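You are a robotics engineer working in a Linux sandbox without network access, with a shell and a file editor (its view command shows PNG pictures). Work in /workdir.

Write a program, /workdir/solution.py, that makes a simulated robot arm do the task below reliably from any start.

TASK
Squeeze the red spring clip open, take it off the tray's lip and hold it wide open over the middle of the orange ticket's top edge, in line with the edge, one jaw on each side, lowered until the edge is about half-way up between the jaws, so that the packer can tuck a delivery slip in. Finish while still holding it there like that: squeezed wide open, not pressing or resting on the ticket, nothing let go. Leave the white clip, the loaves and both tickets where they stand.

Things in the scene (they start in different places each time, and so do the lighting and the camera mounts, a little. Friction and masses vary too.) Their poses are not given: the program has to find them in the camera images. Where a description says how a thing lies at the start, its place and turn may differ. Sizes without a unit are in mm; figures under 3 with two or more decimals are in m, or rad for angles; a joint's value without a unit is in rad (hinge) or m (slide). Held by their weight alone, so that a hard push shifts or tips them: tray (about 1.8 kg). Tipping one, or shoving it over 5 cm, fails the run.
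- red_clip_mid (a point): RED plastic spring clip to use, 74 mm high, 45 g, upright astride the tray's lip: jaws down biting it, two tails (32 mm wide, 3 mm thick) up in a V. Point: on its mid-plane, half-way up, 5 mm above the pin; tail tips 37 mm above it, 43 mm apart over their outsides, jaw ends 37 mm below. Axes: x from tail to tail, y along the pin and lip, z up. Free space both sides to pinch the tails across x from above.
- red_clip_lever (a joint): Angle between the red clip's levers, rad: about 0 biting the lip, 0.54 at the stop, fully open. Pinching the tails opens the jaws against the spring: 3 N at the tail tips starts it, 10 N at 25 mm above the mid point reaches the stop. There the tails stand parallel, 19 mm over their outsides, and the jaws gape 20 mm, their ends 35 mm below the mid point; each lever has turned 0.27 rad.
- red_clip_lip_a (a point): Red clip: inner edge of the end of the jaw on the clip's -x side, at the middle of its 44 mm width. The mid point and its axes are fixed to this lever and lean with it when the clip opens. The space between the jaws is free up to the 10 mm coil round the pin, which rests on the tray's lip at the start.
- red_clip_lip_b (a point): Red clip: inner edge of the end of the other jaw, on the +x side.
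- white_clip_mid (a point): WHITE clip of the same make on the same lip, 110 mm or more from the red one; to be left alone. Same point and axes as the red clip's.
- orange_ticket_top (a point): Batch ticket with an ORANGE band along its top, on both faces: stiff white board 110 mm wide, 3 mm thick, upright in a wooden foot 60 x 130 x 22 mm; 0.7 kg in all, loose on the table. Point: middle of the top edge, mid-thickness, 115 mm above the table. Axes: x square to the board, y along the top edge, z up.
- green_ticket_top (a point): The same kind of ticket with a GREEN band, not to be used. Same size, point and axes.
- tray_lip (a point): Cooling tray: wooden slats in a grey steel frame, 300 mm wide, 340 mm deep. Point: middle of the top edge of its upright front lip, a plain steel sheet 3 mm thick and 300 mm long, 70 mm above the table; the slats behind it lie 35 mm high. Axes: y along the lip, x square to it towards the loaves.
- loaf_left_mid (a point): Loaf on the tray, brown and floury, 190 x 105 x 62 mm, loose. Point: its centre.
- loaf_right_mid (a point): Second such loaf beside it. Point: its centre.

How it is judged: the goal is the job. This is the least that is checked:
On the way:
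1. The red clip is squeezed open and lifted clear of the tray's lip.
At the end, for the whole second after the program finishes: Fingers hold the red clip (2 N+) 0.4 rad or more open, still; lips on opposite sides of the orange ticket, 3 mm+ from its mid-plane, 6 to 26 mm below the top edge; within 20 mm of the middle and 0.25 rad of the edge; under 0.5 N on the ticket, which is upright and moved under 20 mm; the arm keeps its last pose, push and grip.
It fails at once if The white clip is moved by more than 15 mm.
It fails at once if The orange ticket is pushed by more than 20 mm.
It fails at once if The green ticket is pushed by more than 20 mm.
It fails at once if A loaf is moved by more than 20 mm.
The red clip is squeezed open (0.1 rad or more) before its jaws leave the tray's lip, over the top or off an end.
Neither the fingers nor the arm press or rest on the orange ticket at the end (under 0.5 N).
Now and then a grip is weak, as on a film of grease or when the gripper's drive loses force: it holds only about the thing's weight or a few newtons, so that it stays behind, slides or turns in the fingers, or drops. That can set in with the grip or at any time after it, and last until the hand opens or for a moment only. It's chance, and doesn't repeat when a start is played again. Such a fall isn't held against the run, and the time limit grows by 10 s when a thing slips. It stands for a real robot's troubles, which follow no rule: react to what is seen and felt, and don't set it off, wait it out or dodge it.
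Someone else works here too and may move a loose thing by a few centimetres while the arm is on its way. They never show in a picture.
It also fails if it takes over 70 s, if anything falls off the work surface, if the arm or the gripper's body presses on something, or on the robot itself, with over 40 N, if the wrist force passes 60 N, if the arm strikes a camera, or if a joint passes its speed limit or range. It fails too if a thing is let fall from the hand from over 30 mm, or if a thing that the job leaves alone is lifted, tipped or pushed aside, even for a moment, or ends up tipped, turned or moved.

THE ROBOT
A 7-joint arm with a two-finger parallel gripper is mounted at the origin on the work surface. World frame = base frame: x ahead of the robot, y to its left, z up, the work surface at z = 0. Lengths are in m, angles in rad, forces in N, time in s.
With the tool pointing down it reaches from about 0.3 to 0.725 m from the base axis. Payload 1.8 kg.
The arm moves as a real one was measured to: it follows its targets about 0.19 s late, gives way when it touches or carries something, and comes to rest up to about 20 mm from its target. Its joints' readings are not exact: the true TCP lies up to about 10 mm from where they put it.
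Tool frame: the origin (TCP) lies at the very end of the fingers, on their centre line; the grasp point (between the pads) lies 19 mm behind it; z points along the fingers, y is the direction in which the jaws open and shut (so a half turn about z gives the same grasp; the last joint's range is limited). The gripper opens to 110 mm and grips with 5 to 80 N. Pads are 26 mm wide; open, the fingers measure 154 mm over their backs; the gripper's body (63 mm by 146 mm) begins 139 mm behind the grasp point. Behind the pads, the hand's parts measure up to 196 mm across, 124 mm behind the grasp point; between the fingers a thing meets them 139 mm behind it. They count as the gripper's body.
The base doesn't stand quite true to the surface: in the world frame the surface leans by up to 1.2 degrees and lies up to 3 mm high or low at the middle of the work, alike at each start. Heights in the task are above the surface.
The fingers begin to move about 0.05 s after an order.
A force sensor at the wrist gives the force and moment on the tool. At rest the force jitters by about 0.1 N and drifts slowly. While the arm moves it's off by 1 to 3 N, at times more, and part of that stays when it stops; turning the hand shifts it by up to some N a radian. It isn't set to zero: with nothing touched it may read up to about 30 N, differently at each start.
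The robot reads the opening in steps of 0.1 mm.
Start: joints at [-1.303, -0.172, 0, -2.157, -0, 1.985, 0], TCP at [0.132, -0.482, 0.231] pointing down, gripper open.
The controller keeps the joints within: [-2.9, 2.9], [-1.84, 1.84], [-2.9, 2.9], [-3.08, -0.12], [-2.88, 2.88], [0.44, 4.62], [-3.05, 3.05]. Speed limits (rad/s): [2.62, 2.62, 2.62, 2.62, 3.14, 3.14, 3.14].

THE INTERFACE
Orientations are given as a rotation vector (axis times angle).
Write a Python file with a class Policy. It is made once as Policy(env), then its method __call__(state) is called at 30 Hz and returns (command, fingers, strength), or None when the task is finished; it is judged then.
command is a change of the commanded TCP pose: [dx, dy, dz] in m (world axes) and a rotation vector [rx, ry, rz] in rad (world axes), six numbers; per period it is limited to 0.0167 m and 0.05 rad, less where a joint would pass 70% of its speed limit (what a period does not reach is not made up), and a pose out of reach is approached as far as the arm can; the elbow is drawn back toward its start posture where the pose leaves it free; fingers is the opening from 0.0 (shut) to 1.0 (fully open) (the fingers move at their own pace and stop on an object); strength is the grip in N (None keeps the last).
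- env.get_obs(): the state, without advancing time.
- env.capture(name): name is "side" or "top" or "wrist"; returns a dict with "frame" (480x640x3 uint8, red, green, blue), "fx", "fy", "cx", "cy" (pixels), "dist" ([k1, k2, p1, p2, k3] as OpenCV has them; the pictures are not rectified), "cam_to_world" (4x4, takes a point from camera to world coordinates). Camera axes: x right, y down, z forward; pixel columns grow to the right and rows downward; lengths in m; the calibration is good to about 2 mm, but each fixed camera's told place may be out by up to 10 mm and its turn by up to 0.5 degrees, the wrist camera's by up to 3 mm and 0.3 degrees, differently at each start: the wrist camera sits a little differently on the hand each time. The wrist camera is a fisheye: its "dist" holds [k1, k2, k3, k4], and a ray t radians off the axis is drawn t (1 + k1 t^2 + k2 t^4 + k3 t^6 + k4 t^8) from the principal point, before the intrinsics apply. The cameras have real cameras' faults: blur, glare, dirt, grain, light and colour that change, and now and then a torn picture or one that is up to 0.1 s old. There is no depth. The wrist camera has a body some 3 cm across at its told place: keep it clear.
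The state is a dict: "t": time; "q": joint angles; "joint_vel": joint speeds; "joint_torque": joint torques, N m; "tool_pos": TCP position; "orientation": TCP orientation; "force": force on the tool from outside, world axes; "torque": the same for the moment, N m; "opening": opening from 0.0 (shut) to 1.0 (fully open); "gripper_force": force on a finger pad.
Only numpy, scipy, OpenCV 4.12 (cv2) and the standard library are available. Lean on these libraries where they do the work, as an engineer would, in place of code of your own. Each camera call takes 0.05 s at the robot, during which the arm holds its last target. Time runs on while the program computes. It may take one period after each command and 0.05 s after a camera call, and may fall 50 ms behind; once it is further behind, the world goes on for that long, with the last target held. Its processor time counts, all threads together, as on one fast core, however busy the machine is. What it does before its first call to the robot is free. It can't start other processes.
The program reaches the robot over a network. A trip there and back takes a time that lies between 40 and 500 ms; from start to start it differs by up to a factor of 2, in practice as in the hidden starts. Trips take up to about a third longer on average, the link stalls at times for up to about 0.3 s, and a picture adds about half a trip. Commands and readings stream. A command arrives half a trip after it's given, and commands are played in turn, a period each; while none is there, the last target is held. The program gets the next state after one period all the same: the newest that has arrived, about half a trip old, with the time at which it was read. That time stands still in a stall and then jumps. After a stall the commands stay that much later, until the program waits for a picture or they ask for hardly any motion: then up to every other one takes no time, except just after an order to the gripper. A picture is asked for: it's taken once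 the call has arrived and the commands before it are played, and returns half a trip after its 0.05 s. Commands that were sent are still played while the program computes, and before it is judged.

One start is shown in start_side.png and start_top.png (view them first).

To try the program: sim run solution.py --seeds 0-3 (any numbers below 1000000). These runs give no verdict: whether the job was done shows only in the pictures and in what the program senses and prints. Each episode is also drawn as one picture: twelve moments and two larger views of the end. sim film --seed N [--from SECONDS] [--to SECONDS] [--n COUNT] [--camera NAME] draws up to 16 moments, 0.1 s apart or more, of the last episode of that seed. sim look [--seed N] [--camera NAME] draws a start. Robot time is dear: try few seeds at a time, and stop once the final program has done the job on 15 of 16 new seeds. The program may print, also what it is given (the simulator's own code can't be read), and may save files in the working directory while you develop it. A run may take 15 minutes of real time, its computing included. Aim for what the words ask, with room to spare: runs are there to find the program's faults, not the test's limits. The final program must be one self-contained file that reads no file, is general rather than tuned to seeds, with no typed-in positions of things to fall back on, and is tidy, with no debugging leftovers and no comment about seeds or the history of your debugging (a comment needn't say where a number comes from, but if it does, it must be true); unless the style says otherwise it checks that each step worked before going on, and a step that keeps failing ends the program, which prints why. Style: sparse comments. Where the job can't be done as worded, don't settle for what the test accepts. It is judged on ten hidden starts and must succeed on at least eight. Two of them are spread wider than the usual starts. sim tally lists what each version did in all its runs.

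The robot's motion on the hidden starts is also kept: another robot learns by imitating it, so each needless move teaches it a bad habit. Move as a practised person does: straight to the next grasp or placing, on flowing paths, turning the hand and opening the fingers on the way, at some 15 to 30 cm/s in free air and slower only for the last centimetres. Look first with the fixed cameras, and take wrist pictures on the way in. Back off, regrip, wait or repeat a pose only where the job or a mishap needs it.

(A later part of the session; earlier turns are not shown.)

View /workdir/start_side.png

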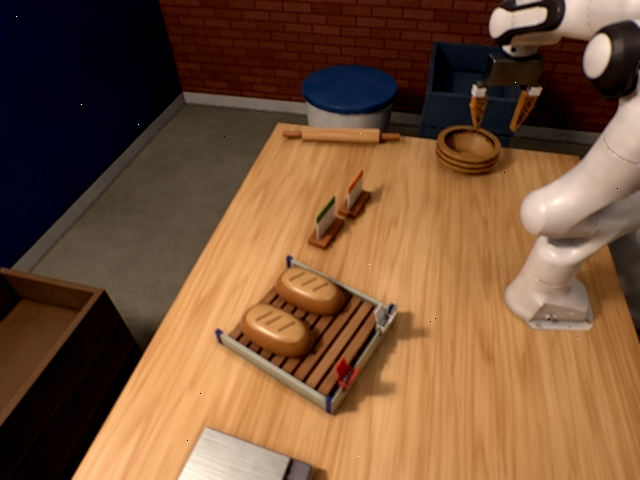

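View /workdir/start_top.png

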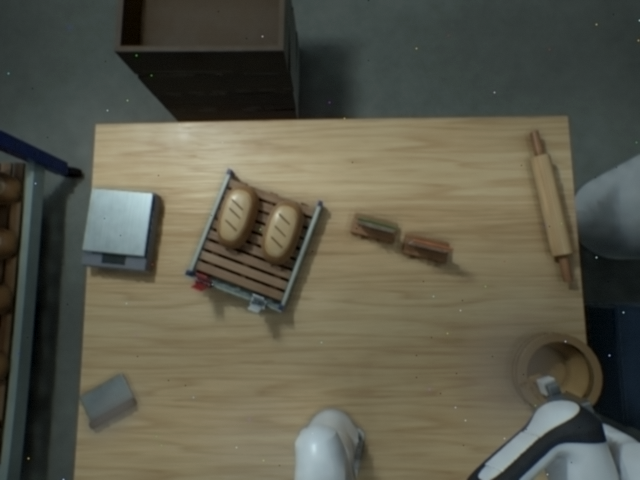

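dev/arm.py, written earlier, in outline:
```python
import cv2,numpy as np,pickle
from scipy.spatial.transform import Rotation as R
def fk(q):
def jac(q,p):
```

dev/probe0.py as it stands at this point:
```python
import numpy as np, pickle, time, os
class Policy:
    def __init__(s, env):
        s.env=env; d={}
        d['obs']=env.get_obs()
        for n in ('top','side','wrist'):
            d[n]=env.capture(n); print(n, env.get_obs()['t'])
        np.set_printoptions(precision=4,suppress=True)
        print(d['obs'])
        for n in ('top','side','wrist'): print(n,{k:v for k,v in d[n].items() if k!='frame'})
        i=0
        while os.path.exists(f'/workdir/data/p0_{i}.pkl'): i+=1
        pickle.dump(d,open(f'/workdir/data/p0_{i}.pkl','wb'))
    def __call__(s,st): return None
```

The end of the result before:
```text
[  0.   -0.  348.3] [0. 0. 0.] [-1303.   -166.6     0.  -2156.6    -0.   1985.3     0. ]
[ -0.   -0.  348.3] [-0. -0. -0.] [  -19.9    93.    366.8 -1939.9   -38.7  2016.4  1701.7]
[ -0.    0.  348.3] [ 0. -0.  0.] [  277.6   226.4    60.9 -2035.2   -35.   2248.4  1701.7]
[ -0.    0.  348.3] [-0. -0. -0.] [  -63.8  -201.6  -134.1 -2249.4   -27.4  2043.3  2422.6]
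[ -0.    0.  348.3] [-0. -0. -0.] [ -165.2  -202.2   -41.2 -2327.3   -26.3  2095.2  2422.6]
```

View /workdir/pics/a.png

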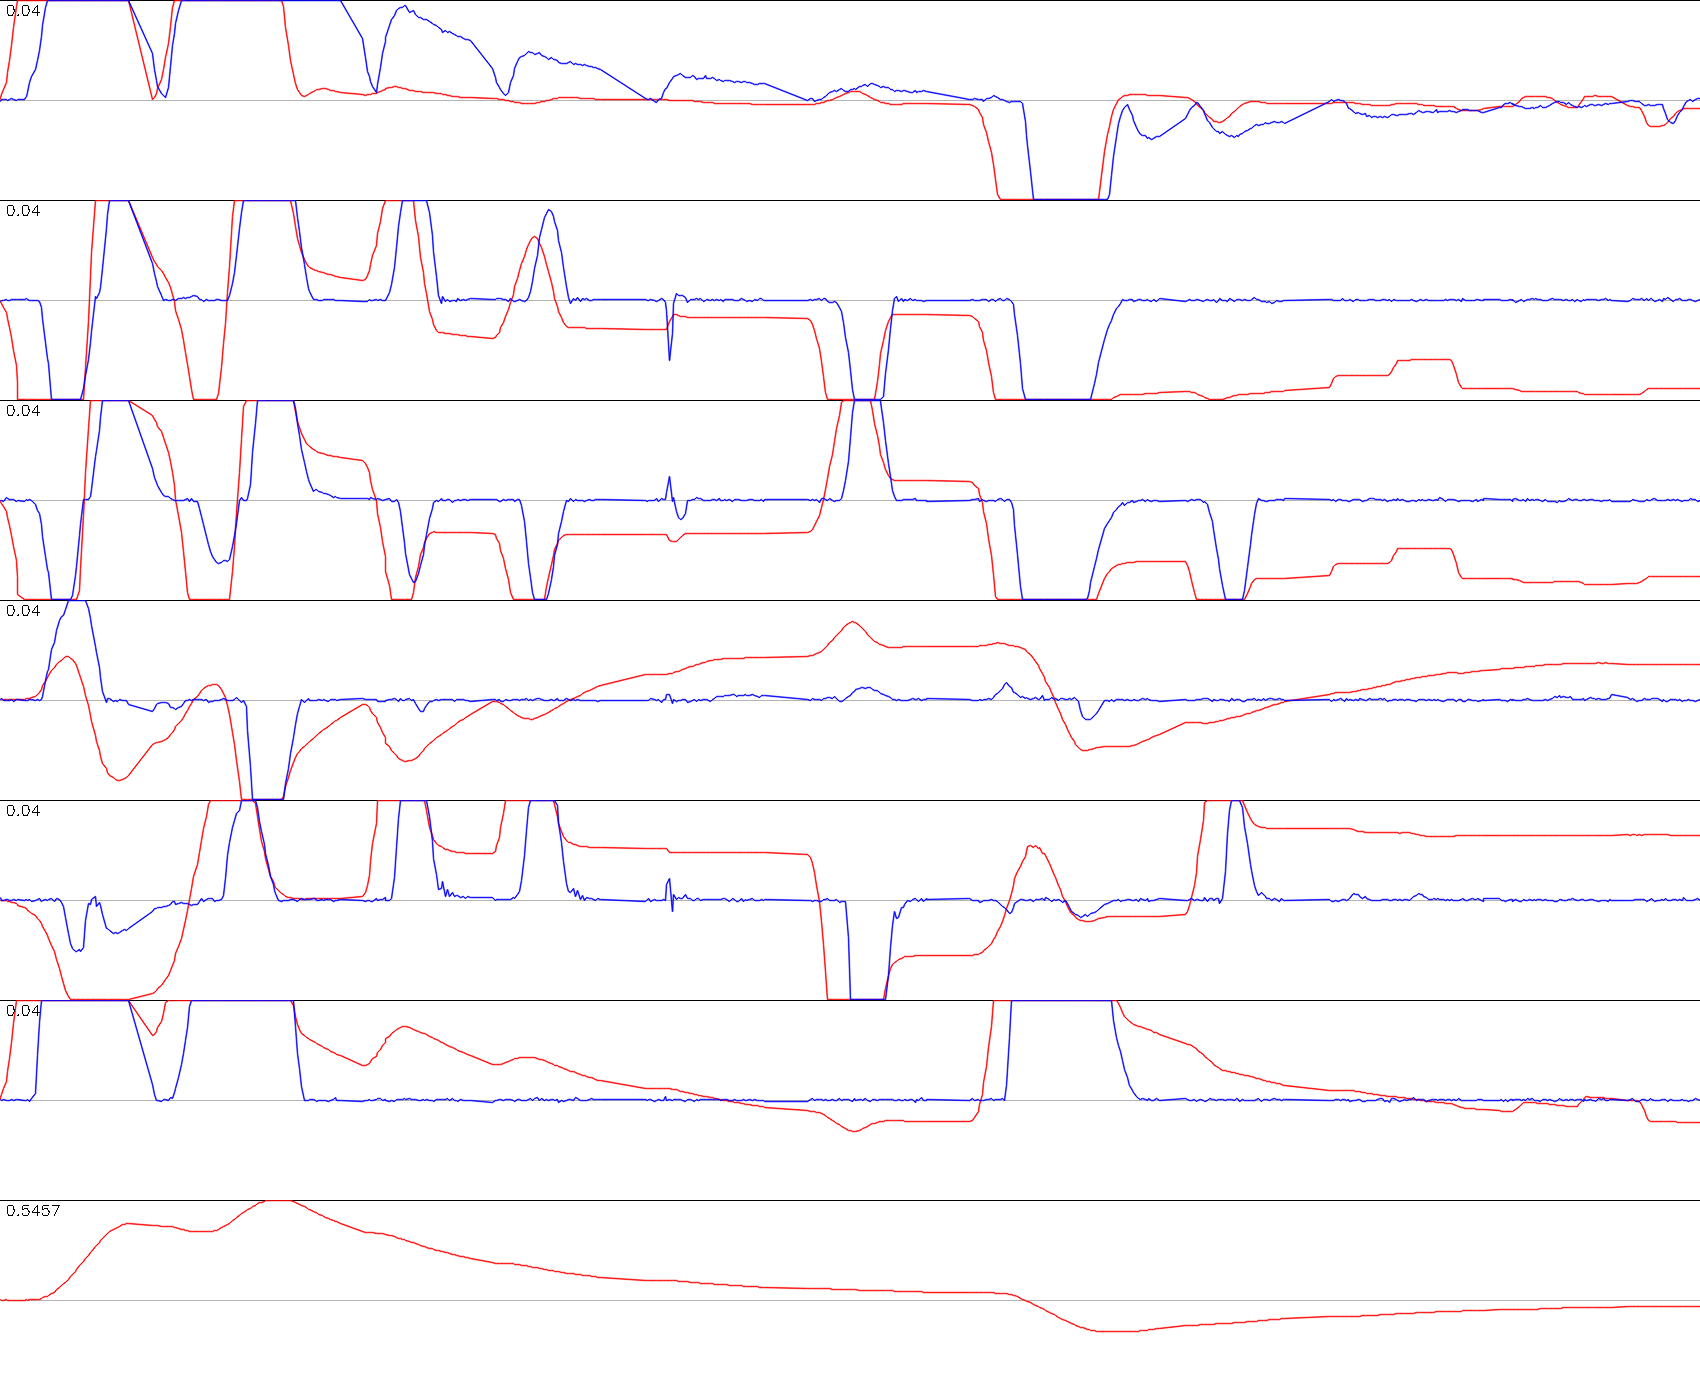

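```bash
cd /workdir; cat > dev/probe2.py <<'E'
import numpy as np, pickle
from scipy.spatial.transform import Rotation as R
class Policy:
    def __init__(s, env):
        s.env=env; s.st=env.get_obs(); s.p=s.st['tool_pos'].copy(); s.r=R.from_rotvec(s.st['orientation']); s.log=[]; s.g=s.run()
    def mv(s,d,T,w=(0,0,0),hold=0):
        n=int(T*30)
        for i in range(n+hold):
            k=(i<n)/n; c=np.r_[d,w]*k; s.p=s.p+c[:3]; s.r=R.from_rotvec(c[3:])*s.r; yield c
    def run(s):
        u=np.r_[s.p[:2],0]; u/=np.linalg.norm(u); z=np.array([0,0,1.]); v=np.cross(z,u)
        for d in (u,-z,v):
            yield from s.mv(d*.04,1.6,hold=10); yield from s.mv(-d*.06,2.2,hold=10); yield from s.mv(d*.02,.8,hold=10)
        yield from s.mv(0*z,1,u*.06+z*.06,10); yield from s.mv(0*z,1.5,-u*.12-z*.12,10)
        pickle.dump(s.log,open('/workdir/data/p2.pkl','wb'))
    def __call__(s,st):
        s.st=st; c=next(s.g,None)
        s.log.append((st,s.p.copy(),s.r.as_rotvec(),1))
        return None if c is None else (c,1,None)
E
sim run dev/probe2.py --seeds 2; cat > dev/arm2.py <<'E'
from arm import *
from scipy.optimize import least_squares
def ik(q,p,r):
    q=q.copy()
    for i in range(4):
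        T,_,_=fk(q);x=T[:3,3]+T[:3,2]*.3483
        e=np.r_[p-x,(R.from_rotvec(r)*R.from_matrix(T[:3,:3]).inv()).as_rotvec()]
        q+=np.insert(np.linalg.solve(np.delete(jac(q,x),2,1),e),2,0)
    return q
if __name__=='__main__':
    log=pickle.load(open('data/p2.pkl','rb'))
    t=np.array([l[0]['t'] for l in log]);Q=np.array([l[0]['q'] for l in log]);QC=np.array([ik(l[0]['q'],l[1],l[2]) for l in log])
    tc=np.arange(len(t))/30;print(np.percentile(tc-t,[0,10,50,90,100])*1e3)
    plot([[QC[:,j]-Q[0,j],Q[:,j]-Q[0,j],QC[:,j]-Q[:,j]] for j in range(7)],tc,'pics/a.png')
E
python3 dev/arm2.py
```

View /workdir/pics/a.png

```text
seed 2: ran (21.49 s)
  peaks (forces smoothed over 0.04 s; joint_speed as a share of its limit): {'wrist_N': 0.25, 'joint_speed': 0.05}
seed 2 drawn, picture: /workdir/pics/film_4_2.png
1 run
[  0.   75.   75.   91.7 233.3]
```

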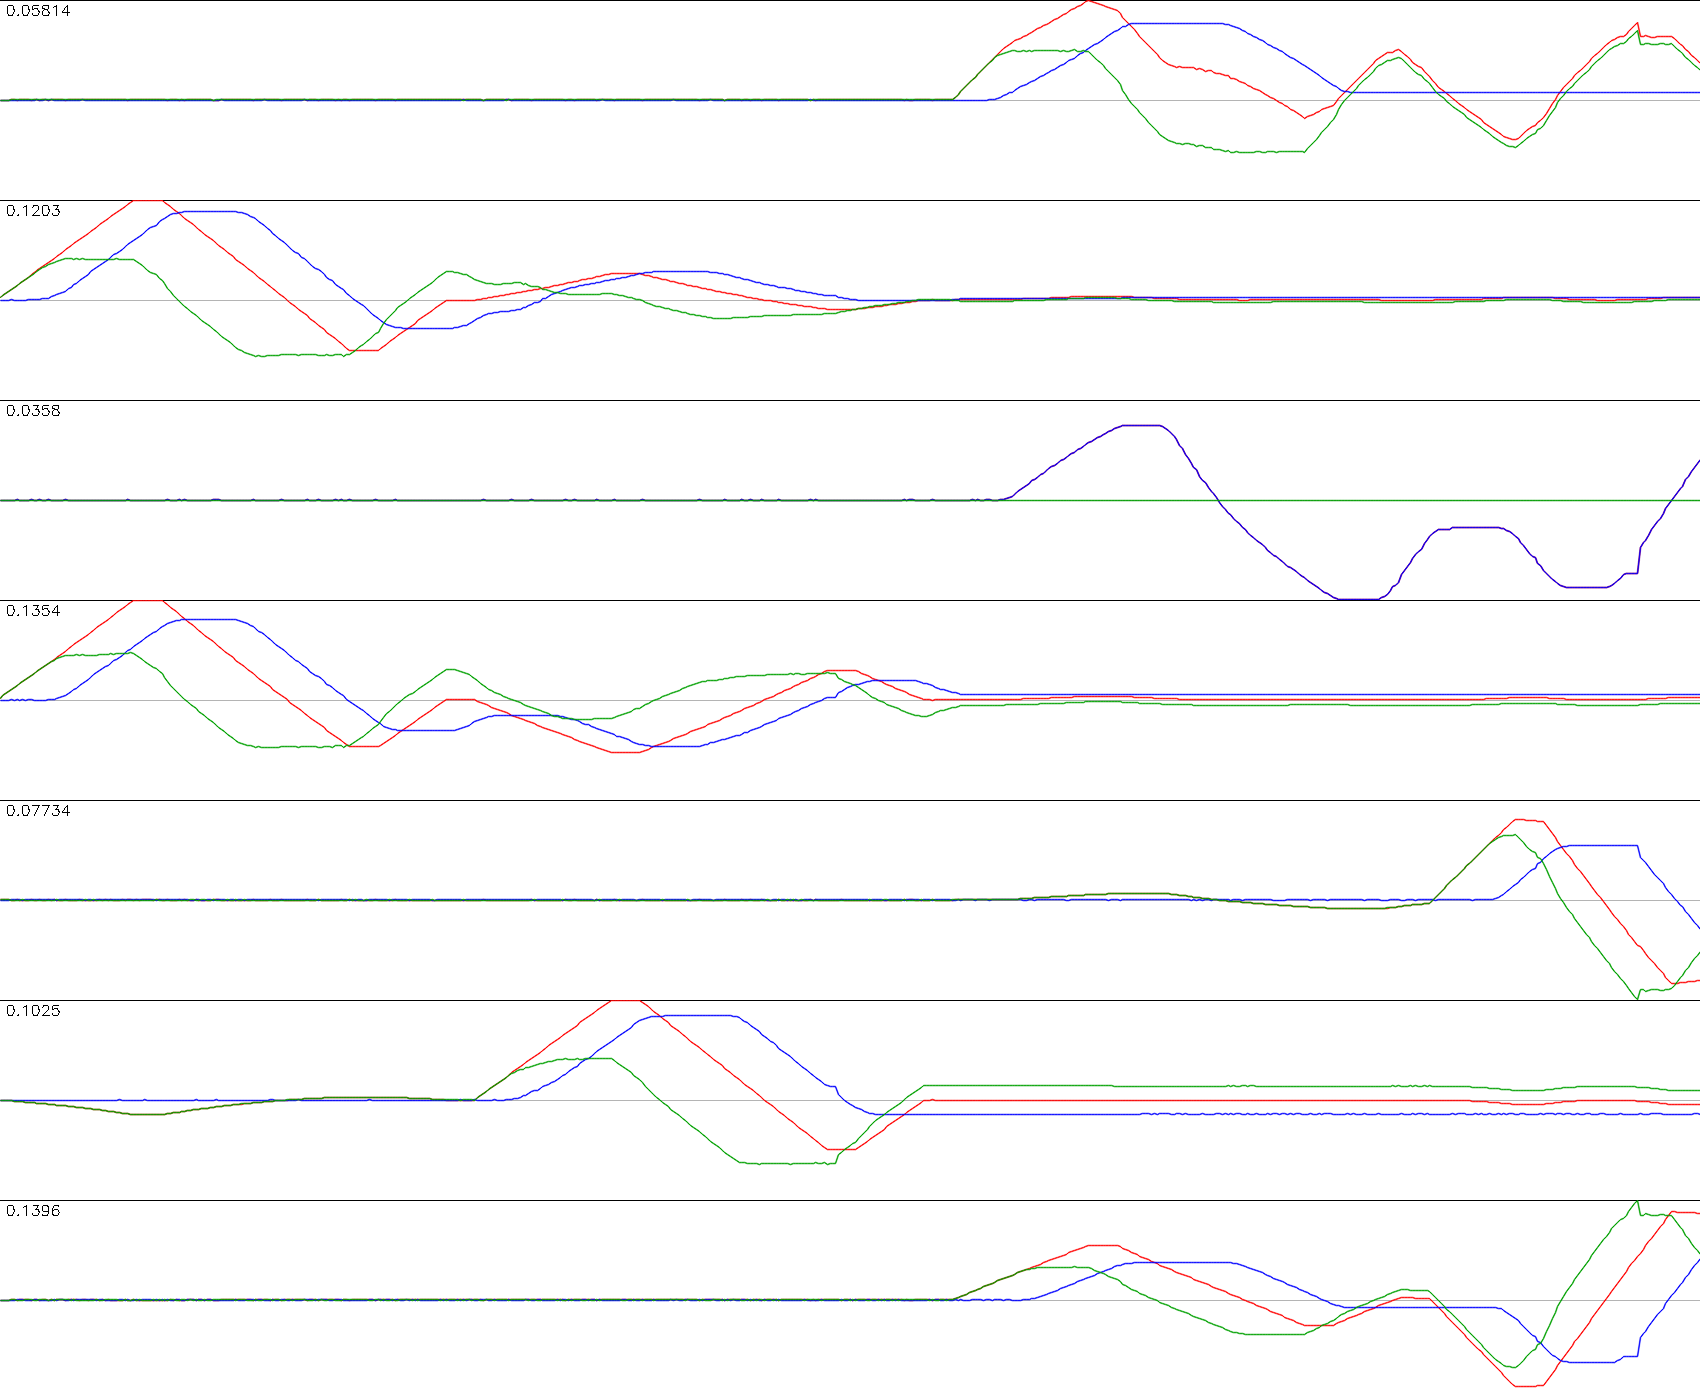

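```bash
cd /workdir; cat > dev/arm3.py <<'E'
from arm2 import *
np.set_printoptions(precision=4)
def simj(t,tc,qc,q0,p):
    b,bias,d,tau,w=p;dt=.004;T=np.arange(t[0],t[-1]+dt,dt);c=np.interp(T-d,tc,qc);q=q0;v=0;o=[]
    for x in c:
        v2=(v+dt*w*w*(x-bias-q));f=dt*w*w*b
        v2=0 if abs(v2)<f else v2-f*np.sign(v2)
        v=v2/(1+dt*w*w*tau);q+=v*dt;o.append(q)
    return np.interp(t,T,o)
for fn in('p2','p1'):
    log=pickle.load(open(f'data/{fn}.pkl','rb'))
    if fn=='p1':log=log[0]
    t=np.array([l[0]['t'] for l in log]);Q=np.array([l[0]['q'] for l in log]);QC=np.array([ik(l[0]['q'],l[1],l[2]) for l in log])
    tc=t.copy()
    if fn=='p2': tc=np.arange(len(t))/30-.075
    S=[]
    for j in (1,3,4,5,6):
        r=least_squares(lambda p:simj(t,tc,QC[:,j],Q[0,j],p)-Q[:,j],[.015,0,.2,.15,15],x_scale=[.01,.01,.1,.1,10],diff_step=.02,bounds=([0,-1,0,0,3],[1,1,1,1,60]),loss='soft_l1',f_scale=.002,max_nfev=25)
        print(fn,j+1,r.x,r.fun.std());S.append([r.fun])
    plot(S,t,f'pics/{fn}.png',h=120)
E
python3 dev/arm3.py
```

```text
p2 2 [ 0.0056 -0.0048  0.1215  0.5385  3.    ] 0.0030445036490105394
p2 4 [0.0082 0.0014 0.1752 0.4625 5.354 ] 0.003237774887156502
p2 5 [ 0.0228 -0.0049  0.3875  0.1481 60.    ] 8.47747497394194e-05
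p2 6 [ 0.024  -0.0098  0.232   0.2108 32.0709] 0.0006822620726413797
p2 7 [ 0.0201 -0.0006  0.2874  0.3475  6.5533] 0.001811651012862097
p1 2 [ 0.0227 -0.0158  0.4401  0.0168 12.0497] 0.010418004745621639
p1 4 [ 0.0208 -0.0036  0.3456  0.1339 30.3293] 0.009241239836313956
p1 5 [ 0.0184 -0.0013  0.0003  0.3662  4.8028] 0.013128101548278627
p1 6 [ 0.0334 -0.0031  0.1562  0.1767  5.9019] 0.007629760537576729
p1 7 [0.0245 0.0071 0.1538 0.2442 6.5384] 0.008851389369847867
```

```bash
cd /workdir; cat > dev/m4.py <<'E'
import cv2,numpy as np,pickle
log,pics=pickle.load(open('data/p1.pkl','rb'))
w=[c['frame'][...,::-1] for k,c,s in pics if k=='wrist']
z=[cv2.resize(i[222:292,295:365],None,fx=9,fy=9,interpolation=cv2.INTER_CUBIC) for i in w[2:]]
sd=[c['frame'][...,::-1] for k,c,s in pics if k=='side']
z+=[cv2.resize(sd[0][270:340,278:348],None,fx=9,fy=9,interpolation=cv2.INTER_CUBIC),cv2.resize(sd[2][245:315,278:348],None,fx=9,fy=9,interpolation=cv2.INTER_CUBIC),cv2.resize(sd[3][180:250,330:400],None,fx=9,fy=9,interpolation=cv2.INTER_CUBIC)]
cv2.imwrite('pics/b.png',np.vstack([np.hstack(z[:3]),np.hstack(z[3:6]),np.hstack(z[6:])]))
E
python3 dev/m4.py
```

View /workdir/pics/b.png

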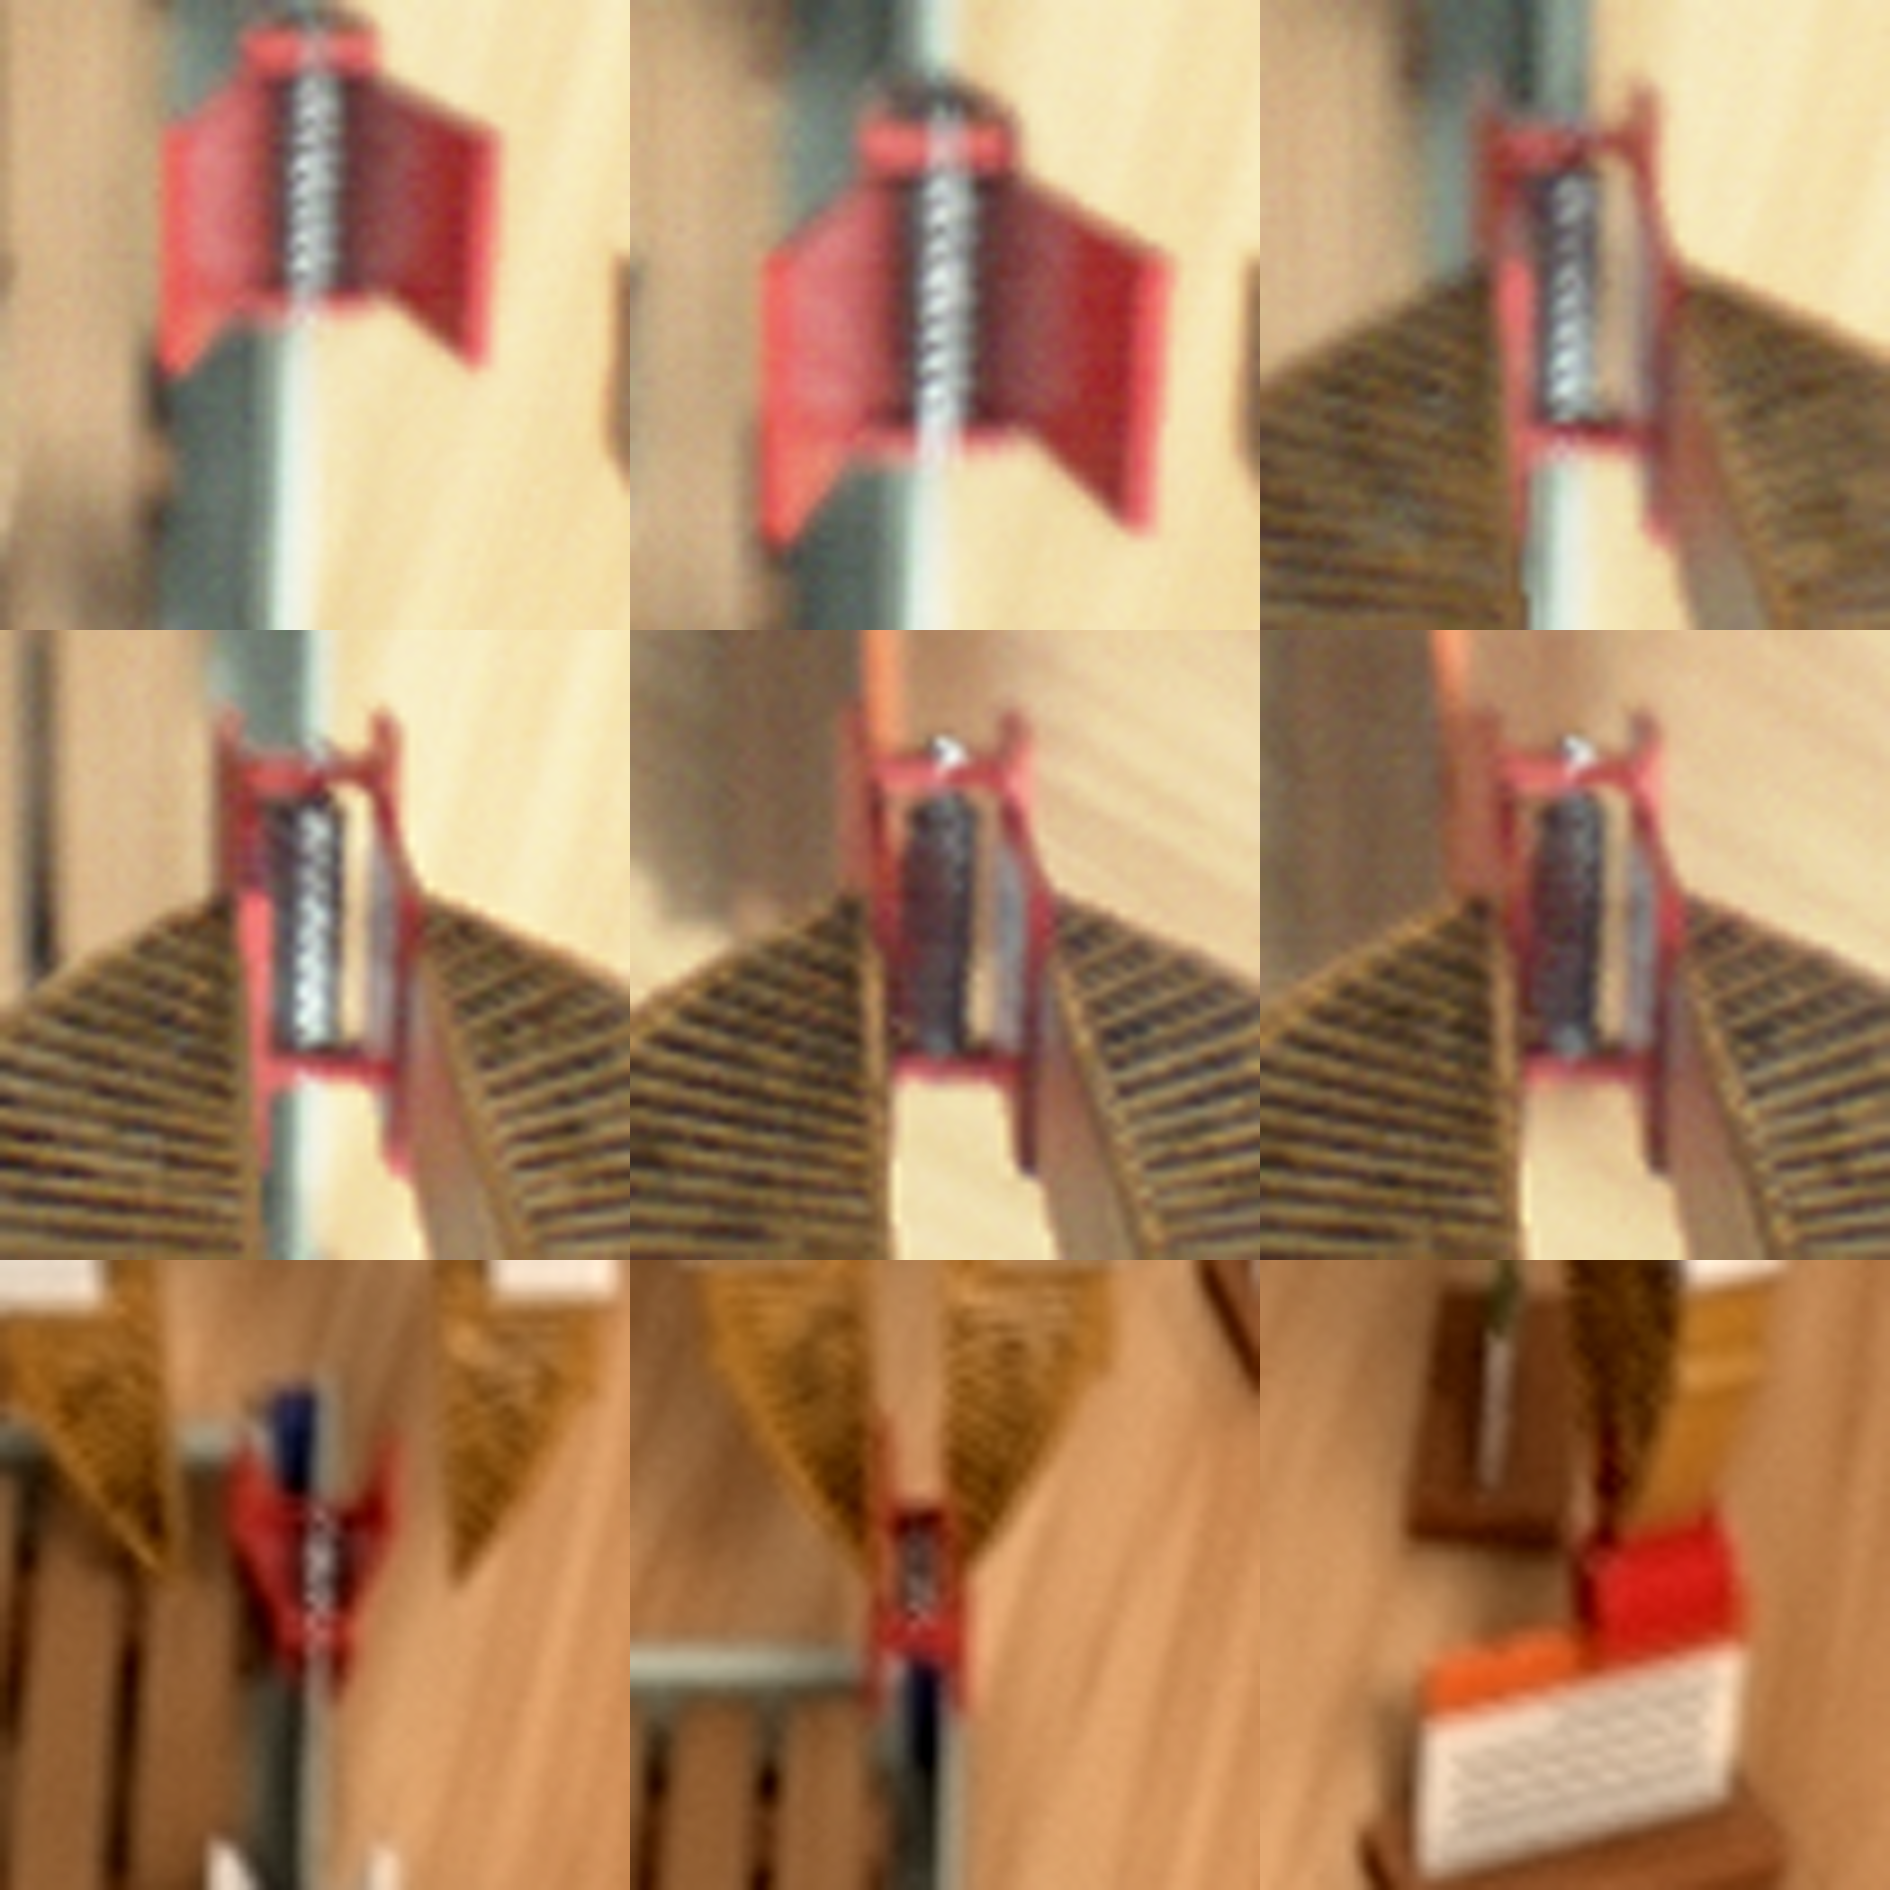

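```bash
cd /workdir; cat > dev/probe0.py <<'E'
import numpy as np, pickle
class Policy:
    def __init__(s, env):
        pickle.dump({n:env.capture(n) for n in ('top','side')},open('/workdir/data/last.pkl','wb'))
    def __call__(s,st): return None
E
for s in 4 7 8 11 13 14 15 19 21 22; do sim run dev/probe0.py --seeds $s | head -1; mv data/last.pkl data/fix_$s.pkl; done; cp data/p0_1.pkl data/fix_0.pkl; cp data/p0_0.pkl data/fix_1.pkl
cat > dev/m5.py <<'E'
import cv2,numpy as np,pickle,glob
def rect(c,z,x0=.3,x1=.8,y0=-.5,y1=.45,s=.0025):
    X,Y=np.meshgrid(np.arange(x1,x0,-s),np.arange(y1,y0,-s),indexing='ij')
    P=np.stack([X,Y,X*0+z],-1).reshape(-1,3);T=c['cam_to_world'];p=(P-T[:3,3])@T[:3,:3]
    K=np.array([[c['fx'],0,c['cx']],[0,c['fy'],c['cy']],[0,0,1]])
    uv=cv2.projectPoints(p,np.zeros(3),np.zeros(3),K,c['dist'])[0].reshape(*X.shape,2).astype('f4')
    return cv2.remap(cv2.medianBlur(c['frame'],3),uv,None,cv2.INTER_LINEAR)
rows=[]
for f in sorted(glob.glob('data/fix_*'))[:10]:
    d=pickle.load(open(f,'rb'));r=[]
    for n in('top','side'):
        im=rect(d[n],.022);L=np.log(im.astype('f4')+12);L-=np.median(L.reshape(-1,3),0)
        r+=[im[...,::-1],np.clip(128+np.dstack([(L[...,0]-L[...,1])*400]*3),0,255).astype('u1')]
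    rows.append(np.hstack(r))
cv2.imwrite('pics/a.png',np.vstack(rows))
E
python3 dev/m5.py
```

View /workdir/pics/a.png

```text
seed 4: ran (1.79 s)
seed 7: ran (1.68 s)
seed 8: ran (1.74 s)
seed 11: ran (1.71 s)
seed 13: ran (1.73 s)
seed 14: ran (1.76 s)
seed 15: ran (1.92 s)
seed 19: ran (1.96 s)
seed 21: ran (1.79 s)
seed 22: ran (1.75 s)
```

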